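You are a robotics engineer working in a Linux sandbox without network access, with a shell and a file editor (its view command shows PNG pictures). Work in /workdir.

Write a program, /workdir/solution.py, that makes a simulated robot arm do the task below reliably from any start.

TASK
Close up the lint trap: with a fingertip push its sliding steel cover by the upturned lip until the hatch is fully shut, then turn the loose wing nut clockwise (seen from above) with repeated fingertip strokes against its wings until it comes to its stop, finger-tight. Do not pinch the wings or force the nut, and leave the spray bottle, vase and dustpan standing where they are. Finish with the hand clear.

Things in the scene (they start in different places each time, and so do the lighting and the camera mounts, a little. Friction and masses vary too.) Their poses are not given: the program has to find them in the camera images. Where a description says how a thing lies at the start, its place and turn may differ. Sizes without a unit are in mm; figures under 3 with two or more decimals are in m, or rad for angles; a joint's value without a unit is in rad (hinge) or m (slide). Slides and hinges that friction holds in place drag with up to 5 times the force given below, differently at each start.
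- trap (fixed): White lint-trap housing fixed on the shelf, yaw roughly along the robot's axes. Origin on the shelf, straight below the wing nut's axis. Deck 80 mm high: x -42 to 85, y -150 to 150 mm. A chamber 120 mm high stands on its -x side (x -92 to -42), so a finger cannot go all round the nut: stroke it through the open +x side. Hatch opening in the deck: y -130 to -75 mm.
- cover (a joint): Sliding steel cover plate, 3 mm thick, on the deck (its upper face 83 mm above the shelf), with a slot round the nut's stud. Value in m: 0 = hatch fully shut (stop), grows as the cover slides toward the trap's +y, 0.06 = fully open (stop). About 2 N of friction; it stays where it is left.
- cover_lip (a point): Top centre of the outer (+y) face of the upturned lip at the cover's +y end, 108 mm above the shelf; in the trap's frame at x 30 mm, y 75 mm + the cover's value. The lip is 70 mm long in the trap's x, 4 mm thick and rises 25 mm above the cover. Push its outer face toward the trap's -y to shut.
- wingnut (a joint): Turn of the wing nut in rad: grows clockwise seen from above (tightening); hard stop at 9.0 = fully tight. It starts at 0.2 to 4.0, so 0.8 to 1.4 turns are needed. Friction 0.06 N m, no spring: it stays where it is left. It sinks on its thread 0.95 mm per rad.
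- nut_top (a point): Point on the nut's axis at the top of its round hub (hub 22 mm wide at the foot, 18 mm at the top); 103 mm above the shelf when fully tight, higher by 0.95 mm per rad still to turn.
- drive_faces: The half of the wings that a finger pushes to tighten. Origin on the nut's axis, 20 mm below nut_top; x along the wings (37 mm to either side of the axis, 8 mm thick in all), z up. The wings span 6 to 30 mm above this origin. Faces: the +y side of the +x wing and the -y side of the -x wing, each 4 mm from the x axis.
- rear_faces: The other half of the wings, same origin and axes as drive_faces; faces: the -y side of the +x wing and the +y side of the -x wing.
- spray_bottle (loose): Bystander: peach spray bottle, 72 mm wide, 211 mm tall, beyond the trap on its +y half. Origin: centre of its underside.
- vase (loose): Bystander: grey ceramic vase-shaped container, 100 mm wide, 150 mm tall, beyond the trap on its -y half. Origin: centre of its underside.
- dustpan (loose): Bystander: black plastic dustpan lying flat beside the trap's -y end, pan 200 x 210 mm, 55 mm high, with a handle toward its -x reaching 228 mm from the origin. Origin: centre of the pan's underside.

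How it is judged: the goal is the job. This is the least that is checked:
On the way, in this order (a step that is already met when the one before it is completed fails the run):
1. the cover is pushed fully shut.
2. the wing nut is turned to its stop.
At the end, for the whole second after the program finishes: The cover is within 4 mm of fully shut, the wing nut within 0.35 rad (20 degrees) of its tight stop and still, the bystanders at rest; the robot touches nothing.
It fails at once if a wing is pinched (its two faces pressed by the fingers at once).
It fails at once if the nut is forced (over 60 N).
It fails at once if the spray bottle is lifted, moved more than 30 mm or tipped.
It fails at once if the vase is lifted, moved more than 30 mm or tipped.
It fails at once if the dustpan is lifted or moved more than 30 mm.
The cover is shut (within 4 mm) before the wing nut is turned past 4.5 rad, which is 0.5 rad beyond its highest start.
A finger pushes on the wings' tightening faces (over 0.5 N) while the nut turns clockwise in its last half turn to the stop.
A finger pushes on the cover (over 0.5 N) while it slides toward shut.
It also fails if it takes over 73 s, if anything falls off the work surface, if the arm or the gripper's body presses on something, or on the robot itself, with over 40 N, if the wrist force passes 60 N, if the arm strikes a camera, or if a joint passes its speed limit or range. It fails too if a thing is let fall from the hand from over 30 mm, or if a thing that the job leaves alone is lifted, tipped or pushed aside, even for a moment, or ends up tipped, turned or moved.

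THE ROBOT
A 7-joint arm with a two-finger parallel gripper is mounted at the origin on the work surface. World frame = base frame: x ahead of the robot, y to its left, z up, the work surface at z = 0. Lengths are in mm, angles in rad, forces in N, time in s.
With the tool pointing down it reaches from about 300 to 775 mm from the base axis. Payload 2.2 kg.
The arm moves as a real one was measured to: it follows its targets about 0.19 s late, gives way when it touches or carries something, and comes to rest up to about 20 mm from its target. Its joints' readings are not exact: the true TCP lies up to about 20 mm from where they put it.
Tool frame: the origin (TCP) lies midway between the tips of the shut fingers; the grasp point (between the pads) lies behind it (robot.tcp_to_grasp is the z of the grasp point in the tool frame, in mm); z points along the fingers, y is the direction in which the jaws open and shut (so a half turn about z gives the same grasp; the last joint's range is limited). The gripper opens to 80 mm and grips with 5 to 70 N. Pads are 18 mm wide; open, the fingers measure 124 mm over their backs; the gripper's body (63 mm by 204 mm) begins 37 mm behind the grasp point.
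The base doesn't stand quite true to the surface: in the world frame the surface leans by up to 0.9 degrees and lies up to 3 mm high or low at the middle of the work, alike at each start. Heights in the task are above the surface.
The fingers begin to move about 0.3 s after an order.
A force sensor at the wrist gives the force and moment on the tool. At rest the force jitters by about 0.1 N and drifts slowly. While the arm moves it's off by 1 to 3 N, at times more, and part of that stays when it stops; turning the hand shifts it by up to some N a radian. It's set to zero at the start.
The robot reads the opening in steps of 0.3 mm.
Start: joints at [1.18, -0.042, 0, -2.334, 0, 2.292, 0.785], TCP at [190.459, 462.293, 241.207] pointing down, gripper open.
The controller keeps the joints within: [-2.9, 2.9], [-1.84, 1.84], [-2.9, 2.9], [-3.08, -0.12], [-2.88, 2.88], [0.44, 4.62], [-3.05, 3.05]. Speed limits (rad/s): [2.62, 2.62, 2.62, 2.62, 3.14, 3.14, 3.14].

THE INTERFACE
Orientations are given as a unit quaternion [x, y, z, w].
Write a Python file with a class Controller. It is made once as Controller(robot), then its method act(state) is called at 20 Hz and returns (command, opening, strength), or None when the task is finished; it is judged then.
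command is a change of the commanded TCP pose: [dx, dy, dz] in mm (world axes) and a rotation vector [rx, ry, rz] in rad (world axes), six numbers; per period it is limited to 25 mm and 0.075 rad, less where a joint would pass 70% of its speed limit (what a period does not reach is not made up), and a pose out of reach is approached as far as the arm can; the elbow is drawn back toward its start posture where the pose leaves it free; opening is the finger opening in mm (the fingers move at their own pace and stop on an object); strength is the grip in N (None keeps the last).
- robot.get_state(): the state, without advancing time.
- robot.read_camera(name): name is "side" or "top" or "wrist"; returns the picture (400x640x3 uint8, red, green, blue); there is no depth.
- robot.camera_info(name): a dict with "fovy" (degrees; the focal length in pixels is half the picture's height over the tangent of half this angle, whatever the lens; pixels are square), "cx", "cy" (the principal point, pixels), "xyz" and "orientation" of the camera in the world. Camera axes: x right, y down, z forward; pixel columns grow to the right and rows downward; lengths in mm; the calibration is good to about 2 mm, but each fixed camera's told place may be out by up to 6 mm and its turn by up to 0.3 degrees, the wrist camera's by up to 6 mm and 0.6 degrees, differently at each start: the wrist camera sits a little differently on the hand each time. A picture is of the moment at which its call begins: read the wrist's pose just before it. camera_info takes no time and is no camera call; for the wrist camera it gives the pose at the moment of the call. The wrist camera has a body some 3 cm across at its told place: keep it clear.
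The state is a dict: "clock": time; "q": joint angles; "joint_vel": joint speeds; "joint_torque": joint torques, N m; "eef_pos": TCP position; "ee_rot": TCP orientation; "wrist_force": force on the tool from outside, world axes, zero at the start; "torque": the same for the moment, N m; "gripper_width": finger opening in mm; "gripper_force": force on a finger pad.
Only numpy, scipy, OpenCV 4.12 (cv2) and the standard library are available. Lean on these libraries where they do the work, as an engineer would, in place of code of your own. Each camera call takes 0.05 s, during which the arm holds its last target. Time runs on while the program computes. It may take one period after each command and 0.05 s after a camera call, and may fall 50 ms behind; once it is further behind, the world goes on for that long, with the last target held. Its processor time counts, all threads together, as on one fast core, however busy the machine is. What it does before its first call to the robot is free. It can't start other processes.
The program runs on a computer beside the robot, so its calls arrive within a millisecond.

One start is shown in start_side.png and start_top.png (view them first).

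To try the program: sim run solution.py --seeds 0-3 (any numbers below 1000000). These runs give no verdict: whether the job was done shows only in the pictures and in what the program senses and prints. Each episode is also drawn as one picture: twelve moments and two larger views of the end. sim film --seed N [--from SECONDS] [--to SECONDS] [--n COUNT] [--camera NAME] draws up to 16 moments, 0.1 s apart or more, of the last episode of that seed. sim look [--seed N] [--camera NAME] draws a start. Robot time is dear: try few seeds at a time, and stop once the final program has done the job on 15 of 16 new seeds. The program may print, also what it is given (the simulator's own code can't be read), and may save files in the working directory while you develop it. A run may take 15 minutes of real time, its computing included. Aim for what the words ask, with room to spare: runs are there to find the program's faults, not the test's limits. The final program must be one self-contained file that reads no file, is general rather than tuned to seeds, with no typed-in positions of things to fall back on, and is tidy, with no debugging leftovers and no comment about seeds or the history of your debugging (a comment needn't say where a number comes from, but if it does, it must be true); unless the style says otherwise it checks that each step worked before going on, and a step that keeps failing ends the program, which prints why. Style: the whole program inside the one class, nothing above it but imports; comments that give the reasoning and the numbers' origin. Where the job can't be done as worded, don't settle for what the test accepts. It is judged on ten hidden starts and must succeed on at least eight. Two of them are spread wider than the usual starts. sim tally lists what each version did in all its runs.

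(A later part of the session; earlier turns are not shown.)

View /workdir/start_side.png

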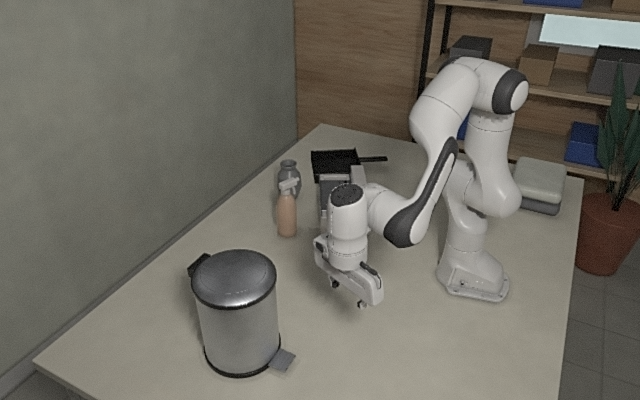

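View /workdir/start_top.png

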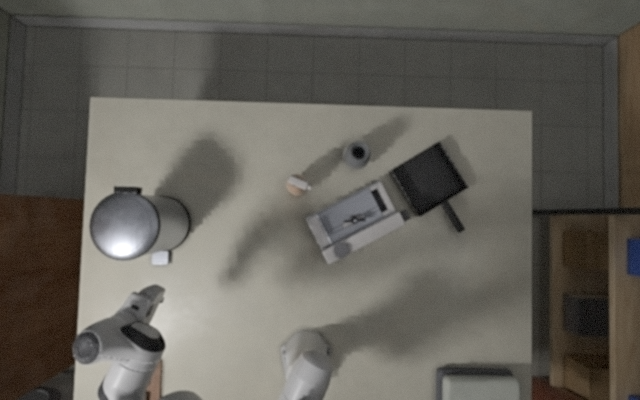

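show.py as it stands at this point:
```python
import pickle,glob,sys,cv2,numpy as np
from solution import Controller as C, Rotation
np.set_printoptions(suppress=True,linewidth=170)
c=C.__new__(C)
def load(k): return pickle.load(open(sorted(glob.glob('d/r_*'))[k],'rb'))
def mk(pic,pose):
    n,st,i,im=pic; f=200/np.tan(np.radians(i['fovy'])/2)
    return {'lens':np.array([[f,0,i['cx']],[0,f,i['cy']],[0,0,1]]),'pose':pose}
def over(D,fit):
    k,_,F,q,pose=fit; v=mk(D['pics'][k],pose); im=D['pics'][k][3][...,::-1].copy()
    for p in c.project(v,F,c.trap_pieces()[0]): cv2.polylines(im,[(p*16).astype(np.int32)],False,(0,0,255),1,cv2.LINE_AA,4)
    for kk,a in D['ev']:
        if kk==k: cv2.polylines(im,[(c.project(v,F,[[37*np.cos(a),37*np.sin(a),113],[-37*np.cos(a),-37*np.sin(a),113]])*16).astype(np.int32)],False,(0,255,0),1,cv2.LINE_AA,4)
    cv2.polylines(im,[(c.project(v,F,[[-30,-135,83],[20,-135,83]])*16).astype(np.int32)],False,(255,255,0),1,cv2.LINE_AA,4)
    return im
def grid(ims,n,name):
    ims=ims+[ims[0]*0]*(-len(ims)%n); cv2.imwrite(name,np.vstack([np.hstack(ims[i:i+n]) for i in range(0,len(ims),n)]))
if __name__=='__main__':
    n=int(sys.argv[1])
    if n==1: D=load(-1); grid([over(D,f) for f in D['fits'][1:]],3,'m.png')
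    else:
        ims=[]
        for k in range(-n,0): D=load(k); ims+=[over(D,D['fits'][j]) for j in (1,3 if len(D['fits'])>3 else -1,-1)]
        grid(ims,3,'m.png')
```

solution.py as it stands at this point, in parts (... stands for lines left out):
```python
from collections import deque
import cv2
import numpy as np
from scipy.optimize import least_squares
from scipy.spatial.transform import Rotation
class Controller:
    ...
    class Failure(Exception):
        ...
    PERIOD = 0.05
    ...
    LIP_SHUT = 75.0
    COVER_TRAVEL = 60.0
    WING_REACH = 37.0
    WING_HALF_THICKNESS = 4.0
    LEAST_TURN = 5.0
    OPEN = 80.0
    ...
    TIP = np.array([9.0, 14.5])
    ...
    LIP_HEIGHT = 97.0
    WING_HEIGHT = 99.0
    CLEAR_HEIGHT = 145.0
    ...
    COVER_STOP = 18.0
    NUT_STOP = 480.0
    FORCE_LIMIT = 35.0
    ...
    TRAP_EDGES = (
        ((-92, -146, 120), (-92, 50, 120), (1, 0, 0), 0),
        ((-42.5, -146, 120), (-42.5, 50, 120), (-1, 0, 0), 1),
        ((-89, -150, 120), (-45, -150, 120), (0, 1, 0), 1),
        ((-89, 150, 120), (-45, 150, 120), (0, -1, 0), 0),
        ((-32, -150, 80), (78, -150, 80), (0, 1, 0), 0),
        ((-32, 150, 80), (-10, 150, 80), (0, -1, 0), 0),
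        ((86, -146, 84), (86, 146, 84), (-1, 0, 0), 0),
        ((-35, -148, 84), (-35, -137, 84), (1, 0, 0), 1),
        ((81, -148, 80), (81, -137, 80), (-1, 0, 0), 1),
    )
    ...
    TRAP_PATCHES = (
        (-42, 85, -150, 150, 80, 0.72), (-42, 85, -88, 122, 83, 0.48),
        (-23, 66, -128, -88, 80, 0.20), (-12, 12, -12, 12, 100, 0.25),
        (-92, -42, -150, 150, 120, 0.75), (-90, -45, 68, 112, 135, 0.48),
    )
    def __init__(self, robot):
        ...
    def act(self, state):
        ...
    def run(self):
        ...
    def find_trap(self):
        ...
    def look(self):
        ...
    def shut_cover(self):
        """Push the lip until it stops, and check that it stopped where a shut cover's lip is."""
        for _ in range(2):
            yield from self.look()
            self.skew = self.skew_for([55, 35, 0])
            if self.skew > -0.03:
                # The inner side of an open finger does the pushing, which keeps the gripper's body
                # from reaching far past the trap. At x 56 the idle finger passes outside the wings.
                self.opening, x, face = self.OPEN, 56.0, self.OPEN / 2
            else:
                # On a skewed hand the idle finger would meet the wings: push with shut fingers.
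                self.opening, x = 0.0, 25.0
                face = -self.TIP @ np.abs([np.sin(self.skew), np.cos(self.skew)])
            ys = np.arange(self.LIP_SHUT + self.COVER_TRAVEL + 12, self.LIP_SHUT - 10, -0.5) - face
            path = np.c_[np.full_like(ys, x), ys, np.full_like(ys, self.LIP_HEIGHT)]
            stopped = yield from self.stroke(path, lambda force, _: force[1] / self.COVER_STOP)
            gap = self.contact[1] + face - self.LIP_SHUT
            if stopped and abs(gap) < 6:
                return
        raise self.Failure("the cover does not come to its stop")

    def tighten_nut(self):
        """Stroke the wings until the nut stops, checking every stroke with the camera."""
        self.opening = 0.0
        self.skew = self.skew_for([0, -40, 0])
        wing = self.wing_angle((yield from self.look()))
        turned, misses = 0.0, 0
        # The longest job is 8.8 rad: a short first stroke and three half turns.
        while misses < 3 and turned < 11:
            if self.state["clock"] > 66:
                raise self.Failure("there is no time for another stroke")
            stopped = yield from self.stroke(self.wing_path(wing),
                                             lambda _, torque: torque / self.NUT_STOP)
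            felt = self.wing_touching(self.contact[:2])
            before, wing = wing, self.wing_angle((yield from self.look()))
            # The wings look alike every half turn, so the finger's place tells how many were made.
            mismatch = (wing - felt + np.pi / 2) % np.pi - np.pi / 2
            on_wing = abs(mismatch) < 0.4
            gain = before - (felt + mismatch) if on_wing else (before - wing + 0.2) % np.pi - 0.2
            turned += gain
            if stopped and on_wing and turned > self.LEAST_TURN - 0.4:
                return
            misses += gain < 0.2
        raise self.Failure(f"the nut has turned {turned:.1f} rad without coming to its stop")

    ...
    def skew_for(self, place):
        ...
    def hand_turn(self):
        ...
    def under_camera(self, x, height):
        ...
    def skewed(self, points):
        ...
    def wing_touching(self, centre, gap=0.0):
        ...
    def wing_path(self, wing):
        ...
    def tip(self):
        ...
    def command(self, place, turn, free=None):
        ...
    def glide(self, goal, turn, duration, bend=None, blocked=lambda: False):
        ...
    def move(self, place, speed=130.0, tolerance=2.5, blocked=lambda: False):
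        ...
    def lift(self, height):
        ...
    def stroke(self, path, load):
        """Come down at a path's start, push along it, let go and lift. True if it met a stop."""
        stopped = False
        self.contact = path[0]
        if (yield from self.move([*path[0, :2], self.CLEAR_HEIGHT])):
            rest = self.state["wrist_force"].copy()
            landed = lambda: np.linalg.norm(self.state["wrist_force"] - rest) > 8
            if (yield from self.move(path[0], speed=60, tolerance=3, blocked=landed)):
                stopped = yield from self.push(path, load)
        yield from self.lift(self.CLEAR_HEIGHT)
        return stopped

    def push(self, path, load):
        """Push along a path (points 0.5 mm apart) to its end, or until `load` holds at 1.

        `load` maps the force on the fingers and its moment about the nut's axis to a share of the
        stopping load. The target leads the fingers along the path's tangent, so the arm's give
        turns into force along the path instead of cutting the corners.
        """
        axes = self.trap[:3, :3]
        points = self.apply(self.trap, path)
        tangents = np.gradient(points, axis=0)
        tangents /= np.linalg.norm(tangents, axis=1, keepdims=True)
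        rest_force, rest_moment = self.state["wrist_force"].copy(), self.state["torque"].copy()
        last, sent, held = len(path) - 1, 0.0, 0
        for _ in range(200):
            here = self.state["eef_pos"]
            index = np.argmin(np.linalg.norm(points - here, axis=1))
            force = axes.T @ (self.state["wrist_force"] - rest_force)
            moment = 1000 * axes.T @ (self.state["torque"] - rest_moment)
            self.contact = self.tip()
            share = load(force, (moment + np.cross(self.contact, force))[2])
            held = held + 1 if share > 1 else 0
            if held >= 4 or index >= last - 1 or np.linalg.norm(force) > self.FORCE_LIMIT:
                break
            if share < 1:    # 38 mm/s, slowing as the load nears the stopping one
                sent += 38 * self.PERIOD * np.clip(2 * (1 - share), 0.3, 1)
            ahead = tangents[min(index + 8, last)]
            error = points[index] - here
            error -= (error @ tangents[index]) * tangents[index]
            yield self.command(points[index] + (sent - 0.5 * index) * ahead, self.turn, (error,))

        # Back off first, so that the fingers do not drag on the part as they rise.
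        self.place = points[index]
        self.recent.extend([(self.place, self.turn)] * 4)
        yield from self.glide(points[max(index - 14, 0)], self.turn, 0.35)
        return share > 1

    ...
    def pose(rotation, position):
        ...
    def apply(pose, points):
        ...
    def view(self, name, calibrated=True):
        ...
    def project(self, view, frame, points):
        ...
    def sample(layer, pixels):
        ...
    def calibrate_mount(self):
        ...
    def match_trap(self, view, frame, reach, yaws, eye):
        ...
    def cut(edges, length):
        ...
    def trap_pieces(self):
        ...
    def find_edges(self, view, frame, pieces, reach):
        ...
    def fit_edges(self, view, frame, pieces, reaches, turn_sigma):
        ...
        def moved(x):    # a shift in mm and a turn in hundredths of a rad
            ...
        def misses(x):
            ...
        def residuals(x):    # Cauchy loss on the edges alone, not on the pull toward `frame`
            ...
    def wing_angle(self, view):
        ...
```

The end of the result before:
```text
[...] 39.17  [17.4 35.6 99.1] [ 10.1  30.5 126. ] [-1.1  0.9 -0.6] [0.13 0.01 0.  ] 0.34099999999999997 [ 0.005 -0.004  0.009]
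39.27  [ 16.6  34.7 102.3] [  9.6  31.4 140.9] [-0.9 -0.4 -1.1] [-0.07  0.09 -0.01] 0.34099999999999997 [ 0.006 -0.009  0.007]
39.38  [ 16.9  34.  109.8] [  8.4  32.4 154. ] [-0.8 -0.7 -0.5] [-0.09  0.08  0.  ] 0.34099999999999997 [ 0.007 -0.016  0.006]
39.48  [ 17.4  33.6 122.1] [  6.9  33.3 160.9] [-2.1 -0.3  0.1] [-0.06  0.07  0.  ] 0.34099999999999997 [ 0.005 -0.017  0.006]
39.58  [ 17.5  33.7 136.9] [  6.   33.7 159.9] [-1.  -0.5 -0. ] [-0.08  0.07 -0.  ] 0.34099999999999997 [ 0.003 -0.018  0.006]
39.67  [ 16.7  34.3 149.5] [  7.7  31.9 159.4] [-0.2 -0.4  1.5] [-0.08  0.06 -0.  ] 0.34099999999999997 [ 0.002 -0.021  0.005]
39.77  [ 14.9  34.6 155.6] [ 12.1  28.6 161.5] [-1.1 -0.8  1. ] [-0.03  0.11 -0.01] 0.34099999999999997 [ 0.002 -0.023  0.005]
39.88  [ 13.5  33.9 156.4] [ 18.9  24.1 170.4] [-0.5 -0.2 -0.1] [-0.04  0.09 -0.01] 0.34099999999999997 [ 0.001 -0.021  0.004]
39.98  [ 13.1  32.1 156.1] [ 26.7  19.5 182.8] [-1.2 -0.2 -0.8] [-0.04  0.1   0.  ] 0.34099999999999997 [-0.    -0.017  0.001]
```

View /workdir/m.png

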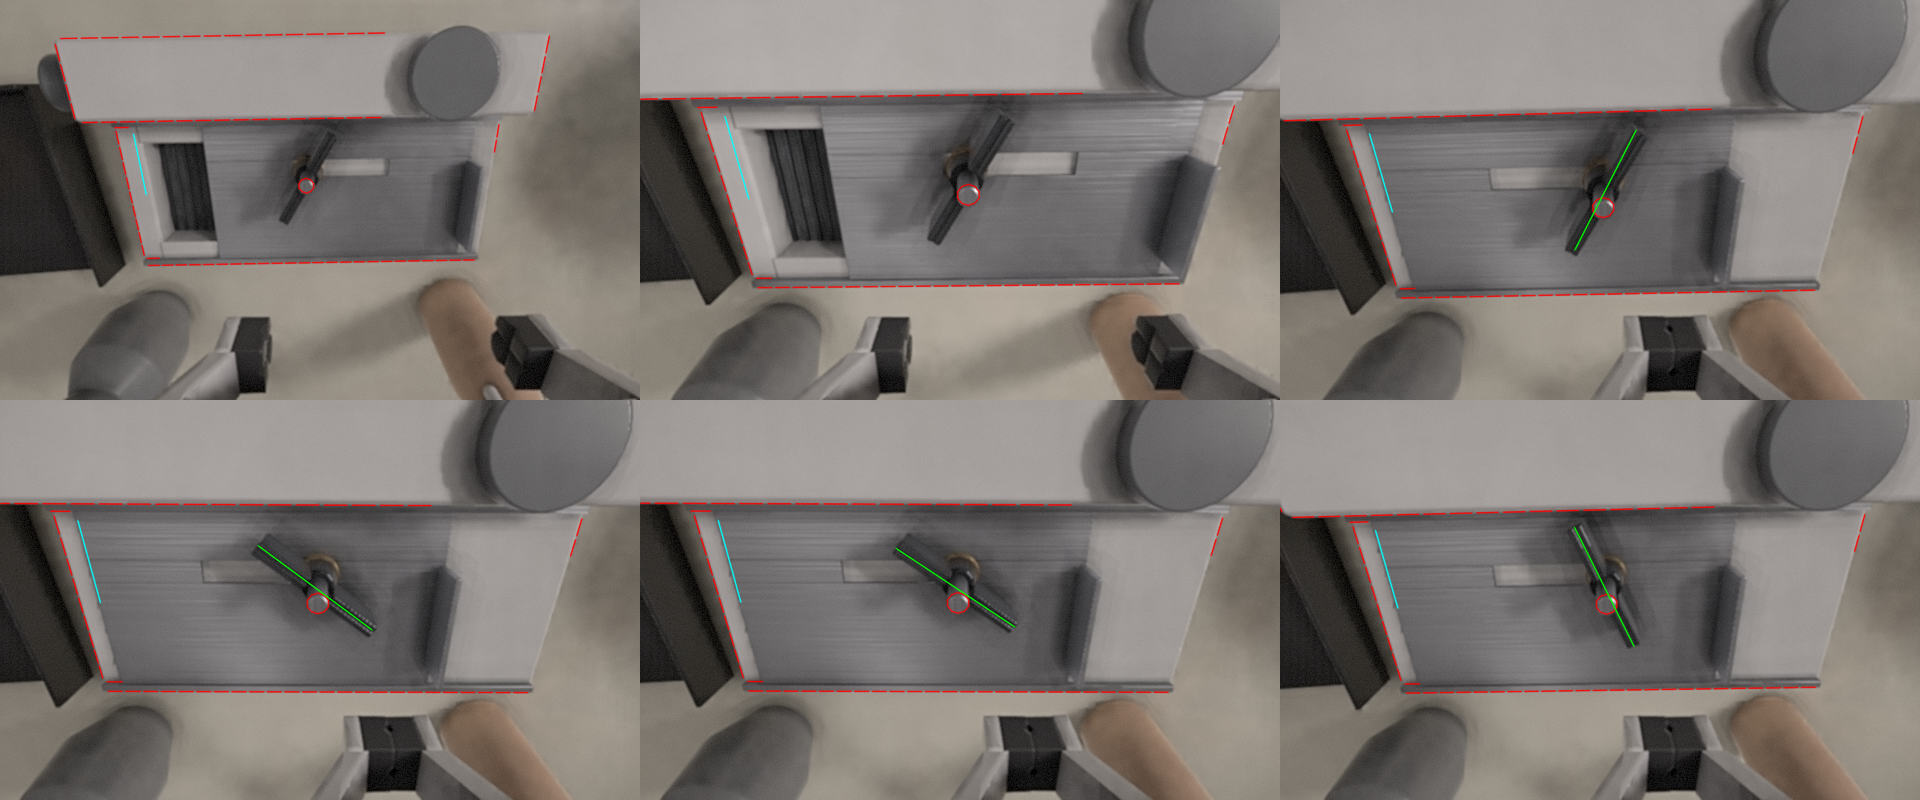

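```bash
cd /workdir; python3 - <<'E'
s=open('solution.py').read()
def rep(a,b):
    global s
    assert s.count(a)==1,a
    s=s.replace(a,b)
rep("At x 56 the idle","At x 58 the idle"); rep("self.OPEN, 56.0,","self.OPEN, 58.0,")
rep("        last, sent, held = len(path) - 1, 0.0, 0\n","        unloaded_trim = self.place_trim\n        last, sent, held = len(path) - 1, 0.0, 0\n")
rep("""        self.place = points[index]
        self.recent.extend([(self.place, self.turn)] * 4)
        yield from self.glide(points[max(index - 14, 0)], self.turn, 0.35)
""","""        self.place, self.place_trim = here, unloaded_trim
        self.recent.extend([(self.place, self.turn)] * 4)
        yield from self.glide(points[max(index - 20, 0)], self.turn, 0.6)
""")
rep("speed=60, tolerance=3","speed=45, tolerance=3")
rep('self.state["clock"] > 66','self.state["clock"] > 62')
open('solution.py','w').write(s)
E
cat solution.py devtail.py > dev.py; for s in 1 12 13 51 3; do sim run dev.py --seeds $s; done; python3 show.py 5
```

View /workdir/m.png

```text
seed 1: ran (44.93 s, 0.12 s of it while the program computed)
  peaks (forces smoothed over 0.04 s; joint_speed as a share of its limit): {'wrist_N': 19.81, 'joint_speed': 0.49}
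  printed:
    match 0.74 [443.  79.] match 0.58 [463.  64.] 5.5 fit q=0.80 [457.4  66.3 106.4] [-0.032 -0.033  0.695]
    6.8 fit q=0.81 [455.3  68.9 106.6] [-0.031 -0.033  0.697]
    10.2-14.5 push stop=True end=[58.6 36.4 94.8] felt=20 Fmax=20.1 Fy med=8.2 T med/max=383/794 z=95-98 off=1.4 skew=0.00 q7=-2.74
    16.8 fit q=0.86 [456.5  67.3 106.4] [-0.03  -0.035  0.699]
        wing 75
    19.6-24.2 push stop=False end=[ -1.4 -37.   95.9] felt=-124 Fmax=6.2 Fy med=1.0 T med/max=63/138 z=96-100 off=3.1 skew=-0.03 q7=-2.95
    26.5 fit q=0.89 [456.4  67.1 106.5] [-0.03  -0.036  0.7  ]
        wing 48
    29.2-33.5 push stop=False end=[ -3.2 -36.9  95.9] felt=-127 Fmax=5.0 Fy med=0.7 T med/max=43/110 z=96-100 off=3.0 skew=-0.03 q7=-2.95
    35.8 fit q=0.89 [456.4  67.1 106.4] [-0.029 -0.036  0.7  ]
        wing 48
    38.6-41.2 push stop=True end=[19.2 34.4 98. ] felt=29 Fmax=16.4 Fy med=4.4 T med/max=282/511 z=97-100 off=1.3 skew=-0.03 q7=-2.77
    43.1 fit q=0.87 [456.2  67.4 106.4] [-0.029 -0.036  0.7  ]
        wing 22
    Done: the cover is shut and the nut is at its stop.
seed 1 drawn, picture: /workdir/pics/film_5_1.png
1 run
seed 12: ran (51.52 s, 0.17 s of it while the program computed)
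  peaks (forces smoothed over 0.04 s; joint_speed as a share of its limit): {'wrist_N': 19.79, 'joint_speed': 0.44}
  printed:
    match 0.71 [561. 204.] match 0.62 [570. 194.] 5.5 fit q=0.79 [567.2 192.8 109. ] [-0.023 -0.045  0.249]
    6.8 fit q=0.89 [565.3 195.7 109.8] [-0.022 -0.045  0.251]
    10.6-14.8 push stop=True end=[58.6 36.5 96.2] felt=20 Fmax=20.2 Fy med=4.9 T med/max=36/575 z=92-99 off=4.7 skew=0.00 q7=-2.21
    17.1 fit q=0.89 [565.6 195.5 110. ] [-0.021 -0.046  0.252]
        wing -61
    20.3-23.0 push stop=False end=[ -2.1 -34.4  99.3] felt=-129 Fmax=5.0 Fy med=-0.2 T med/max=10/101 z=95-101 off=5.0 skew=0.00 q7=-2.32
    24.9 fit q=0.95 [565.6 195.4 110.1] [-0.021 -0.046  0.253]
        wing 46
    27.6-31.8 push stop=False end=[ -1.2 -37.1  97.1] felt=-124 Fmax=4.6 Fy med=0.2 T med/max=59/146 z=96-100 off=5.7 skew=0.00 q7=-2.32
    33.6 fit q=0.94 [565.6 195.3 110. ] [-0.021 -0.047  0.253]
        wing 52
    36.3-40.5 push stop=False end=[ -0.9 -37.   97.1] felt=-123 Fmax=4.6 Fy med=0.1 T med/max=50/119 z=97-100 off=5.6 skew=0.00 q7=-2.32
    42.4 fit q=0.90 [565.6 195.4 109.9] [-0.021 -0.047  0.254]
        wing 54
    44.9-47.9 push stop=True end=[20.2 33.9 98.7] felt=27 Fmax=18.9 Fy med=4.0 T med/max=226/517 z=98-101 off=2.0 skew=0.00 q7=-2.20
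    49.6 fit q=0.89 [565.6 195.3 110. ] [-0.021 -0.047  0.254]
        wing 24
    Done: the cover is shut and the nut is at its stop.
seed 12 drawn, picture: /workdir/pics/film_6_12.png
1 run
seed 13: ran (45.13 s, 0.18 s of it while the program computed)
  peaks (forces smoothed over 0.04 s; joint_speed as a share of its limit): {'wrist_N': 18.88, 'joint_speed': 0.43}
  printed:
    match 0.6 [597. 198.] match 0.5 [604. 189.] 5.3 fit q=0.98 [600.  190.4 109.7] [-0.003 -0.041  0.062]
    6.6 fit q=0.84 [599.6 192.7 109.6] [-0.002 -0.042  0.062]
    10.6-15.0 push stop=True end=[58.7 35.4 96.4] felt=19 Fmax=19.1 Fy med=2.8 T med/max=69/547 z=91-99 off=5.5 skew=0.00 q7=-2.08
    17.3 fit q=0.89 [599.8 192.3 109.6] [-0.001 -0.043  0.063]
        wing -37
    20.5-23.4 push stop=False end=[ -0.9 -36.  100. ] felt=-125 Fmax=4.0 Fy med=0.7 T med/max=43/79 z=94-101 off=5.2 skew=0.00 q7=-2.16
    25.2 fit q=0.81 [599.8 192.3 109.7] [-0.001 -0.043  0.063]
        wing 55
    28.8-33.1 push stop=False end=[ -1.6 -37.7 100.2] felt=-123 Fmax=4.0 Fy med=0.9 T med/max=50/87 z=95-100 off=6.2 skew=0.00 q7=-2.16
    34.9 fit q=0.77 [599.9 192.4 109.7] [-0.001 -0.044  0.063]
        wing 57
    38.5-41.5 push stop=True end=[21.  33.9 98.5] felt=26 Fmax=18.1 Fy med=5.0 T med/max=246/511 z=97-100 off=2.5 skew=0.00 q7=-2.06
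    43.3 fit q=0.83 [599.9 192.5 109.6] [-0.002 -0.044  0.063]
        wing 25
    Done: the cover is shut and the nut is at its stop.
seed 13 drawn, picture: /workdir/pics/film_7_13.png
1 run
seed 51: ran (52.38 s, 0.17 s of it while the program computed)
  peaks (forces smoothed over 0.04 s; joint_speed as a share of its limit): {'wrist_N': 21.98, 'joint_speed': 0.39}
  printed:
    match 0.79 [522. -65.] match 0.71 [532. -87.] 5.3 fit q=0.91 [528.5 -87.7 106.1] [-0.001 -0.039 -0.637]
    7.6 fit q=0.81 [528.  -82.3 108.7] [-0.002 -0.038 -0.637]
    11.3-15.6 push stop=True end=[58.3 34.  96.5] felt=17 Fmax=22.0 Fy med=8.1 T med/max=48/564 z=91-99 off=5.3 skew=0.00 q7=-1.87
    17.9 fit q=0.95 [529.  -86.3 105.5] [-0.002 -0.038 -0.636]
        wing -50
    21.1-23.9 push stop=False end=[ -2.  -36.4  99.5] felt=-126 Fmax=3.9 Fy med=0.3 T med/max=3/64 z=93-101 off=5.0 skew=0.00 q7=-1.93
    25.8 fit q=0.81 [528.2 -82.3 108.9] [-0.002 -0.037 -0.636]
        wing 40
    28.5-32.7 push stop=False end=[ -1.9 -38.2 100. ] felt=-123 Fmax=4.2 Fy med=1.3 T med/max=60/108 z=96-100 off=5.7 skew=0.00 q7=-1.92
    34.5 fit q=0.95 [529.2 -86.2 105.6] [-0.003 -0.038 -0.636]
        wing 36
    37.2-41.2 push stop=False end=[ -1.  -37.7 100.1] felt=-122 Fmax=5.0 Fy med=1.5 T med/max=66/136 z=96-100 off=5.7 skew=0.00 q7=-1.92
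    43.1 fit q=0.92 [529.1 -86.1 105.6] [-0.003 -0.038 -0.635]
        wing 42
    45.7-48.6 push stop=True end=[20.7 34.1 98.2] felt=27 Fmax=17.1 Fy med=5.6 T med/max=247/491 z=98-100 off=3.2 skew=0.00 q7=-1.82
    50.5 fit q=0.97 [529.2 -86.  105.5] [-0.003 -0.037 -0.636]
        wing 18
    Done: the cover is shut and the nut is at its stop.
seed 51 drawn, picture: /workdir/pics/film_8_51.png
1 run
seed 3: ran (46.62 s, 0.07 s of it while the program computed)
  peaks (forces smoothed over 0.04 s; joint_speed as a share of its limit): {'wrist_N': 22.34, 'joint_speed': 0.5}
  printed:
    match 0.72 [633. -92.] match 0.63 [ 641. -105.] 5.4 fit q=0.92 [ 638.8 -103.   108.4] [-0.024 -0.041 -0.108]
    6.6 fit q=0.95 [638.6 -99.9 109.1] [-0.023 -0.04  -0.107]
    10.3-14.8 push stop=True end=[58.5 36.2 95.6] felt=19 Fmax=23.1 Fy med=7.0 T med/max=88/329 z=93-98 off=3.7 skew=0.00 q7=-2.34
    17.0 fit q=0.97 [ 638.8 -100.4  109.6] [-0.023 -0.04  -0.107]
        wing 73
    20.5-25.0 push stop=False end=[ -1.8 -36.7  96.7] felt=-125 Fmax=5.5 Fy med=1.1 T med/max=73/118 z=95-100 off=4.8 skew=0.00 q7=-2.45
    26.9 fit q=0.97 [ 638.8 -100.8  109.4] [-0.023 -0.039 -0.107]
        wing 50
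    30.5-34.7 push stop=False end=[ -2.2 -36.1  97.3] felt=-127 Fmax=4.5 Fy med=1.5 T med/max=72/118 z=96-100 off=5.3 skew=0.00 q7=-2.45
    36.6 fit q=0.95 [ 638.8 -100.8  109.3] [-0.023 -0.038 -0.107]
        wing 51
    40.2-43.0 push stop=True end=[20.3 34.2 98.3] felt=27 Fmax=17.9 Fy med=4.4 T med/max=233/493 z=97-100 off=1.9 skew=0.00 q7=-2.32
    44.7 fit q=0.97 [ 638.8 -100.8  109.4] [-0.023 -0.037 -0.106]
        wing 24
    Done: the cover is shut and the nut is at its stop.
seed 3 drawn, picture: /workdir/pics/film_9_3.png
1 run
```

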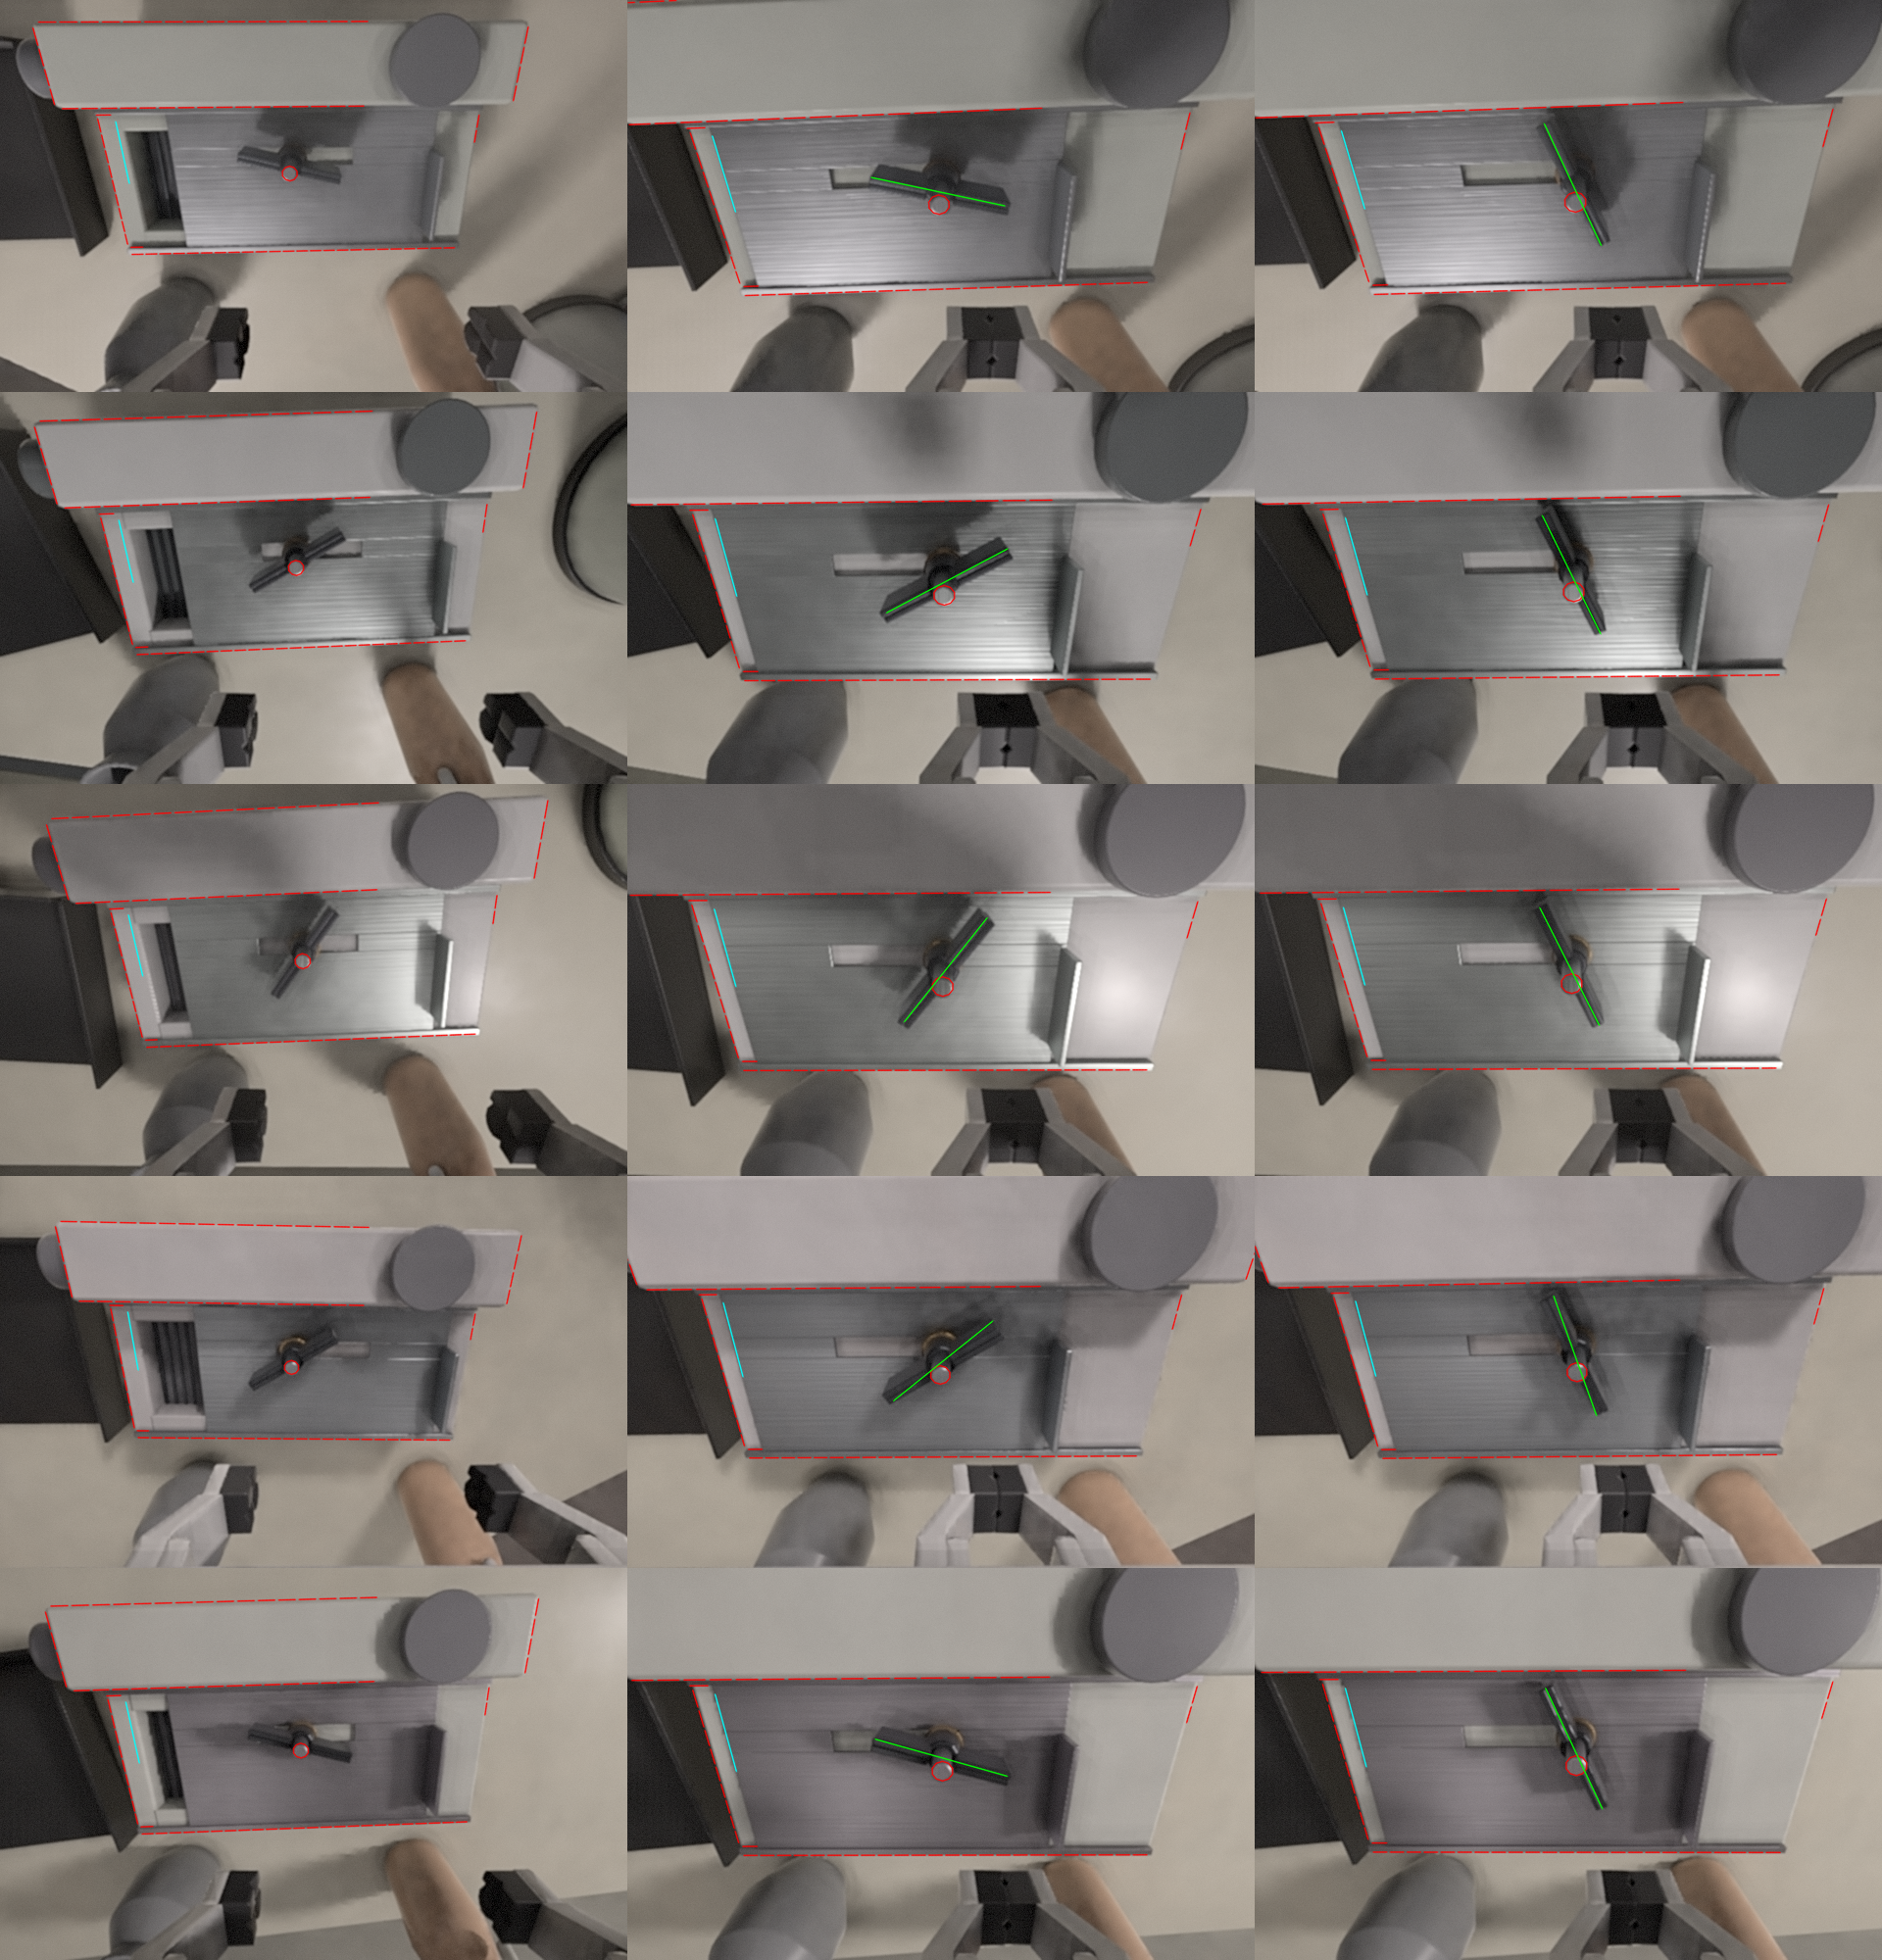

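```bash
cd /workdir; cat > trace.py <<'E'
from show import *
import sys
n=int(sys.argv[1]);ims=[]
for k in range(-n,0):
    D=load(k); im=np.full((480,400,3),255,np.uint8); P=lambda p:(int(190+p[0]*4),int(240-p[1]*4))
    c.skew=0
    cv2.circle(im,P((0,0)),44,(0,0,0));cv2.circle(im,P((0,0)),148,(200,200,200));cv2.line(im,P((-42,-60)),P((-42,60)),(0,0,0))
    cv2.polylines(im,[np.array([P(p) for p in c.wing_path(1.39)])],False,(0,200,0))
    for st,T,pl,se,ph in D['log']:
        if T is None: continue
        p=c.apply(np.linalg.inv(T),st['eef_pos'])
        if p[2]<122 and st['clock']>17: cv2.circle(im,P(p),1,(0,0,255) if ph else (255,0,0),-1)
    ims.append(im)
grid(ims,min(n,5),'m2.png')
E
python3 trace.py 5; python3 -c "
from show import *
D=load(-2)
ims=[cv2.resize(over(D,D['fits'][j]),None,fx=1.5,fy=1.5,interpolation=cv2.INTER_CUBIC) for j in (2,3,4,5)]
grid(ims,2,'m.png')"
```

View /workdir/m.png

View /workdir/m2.png

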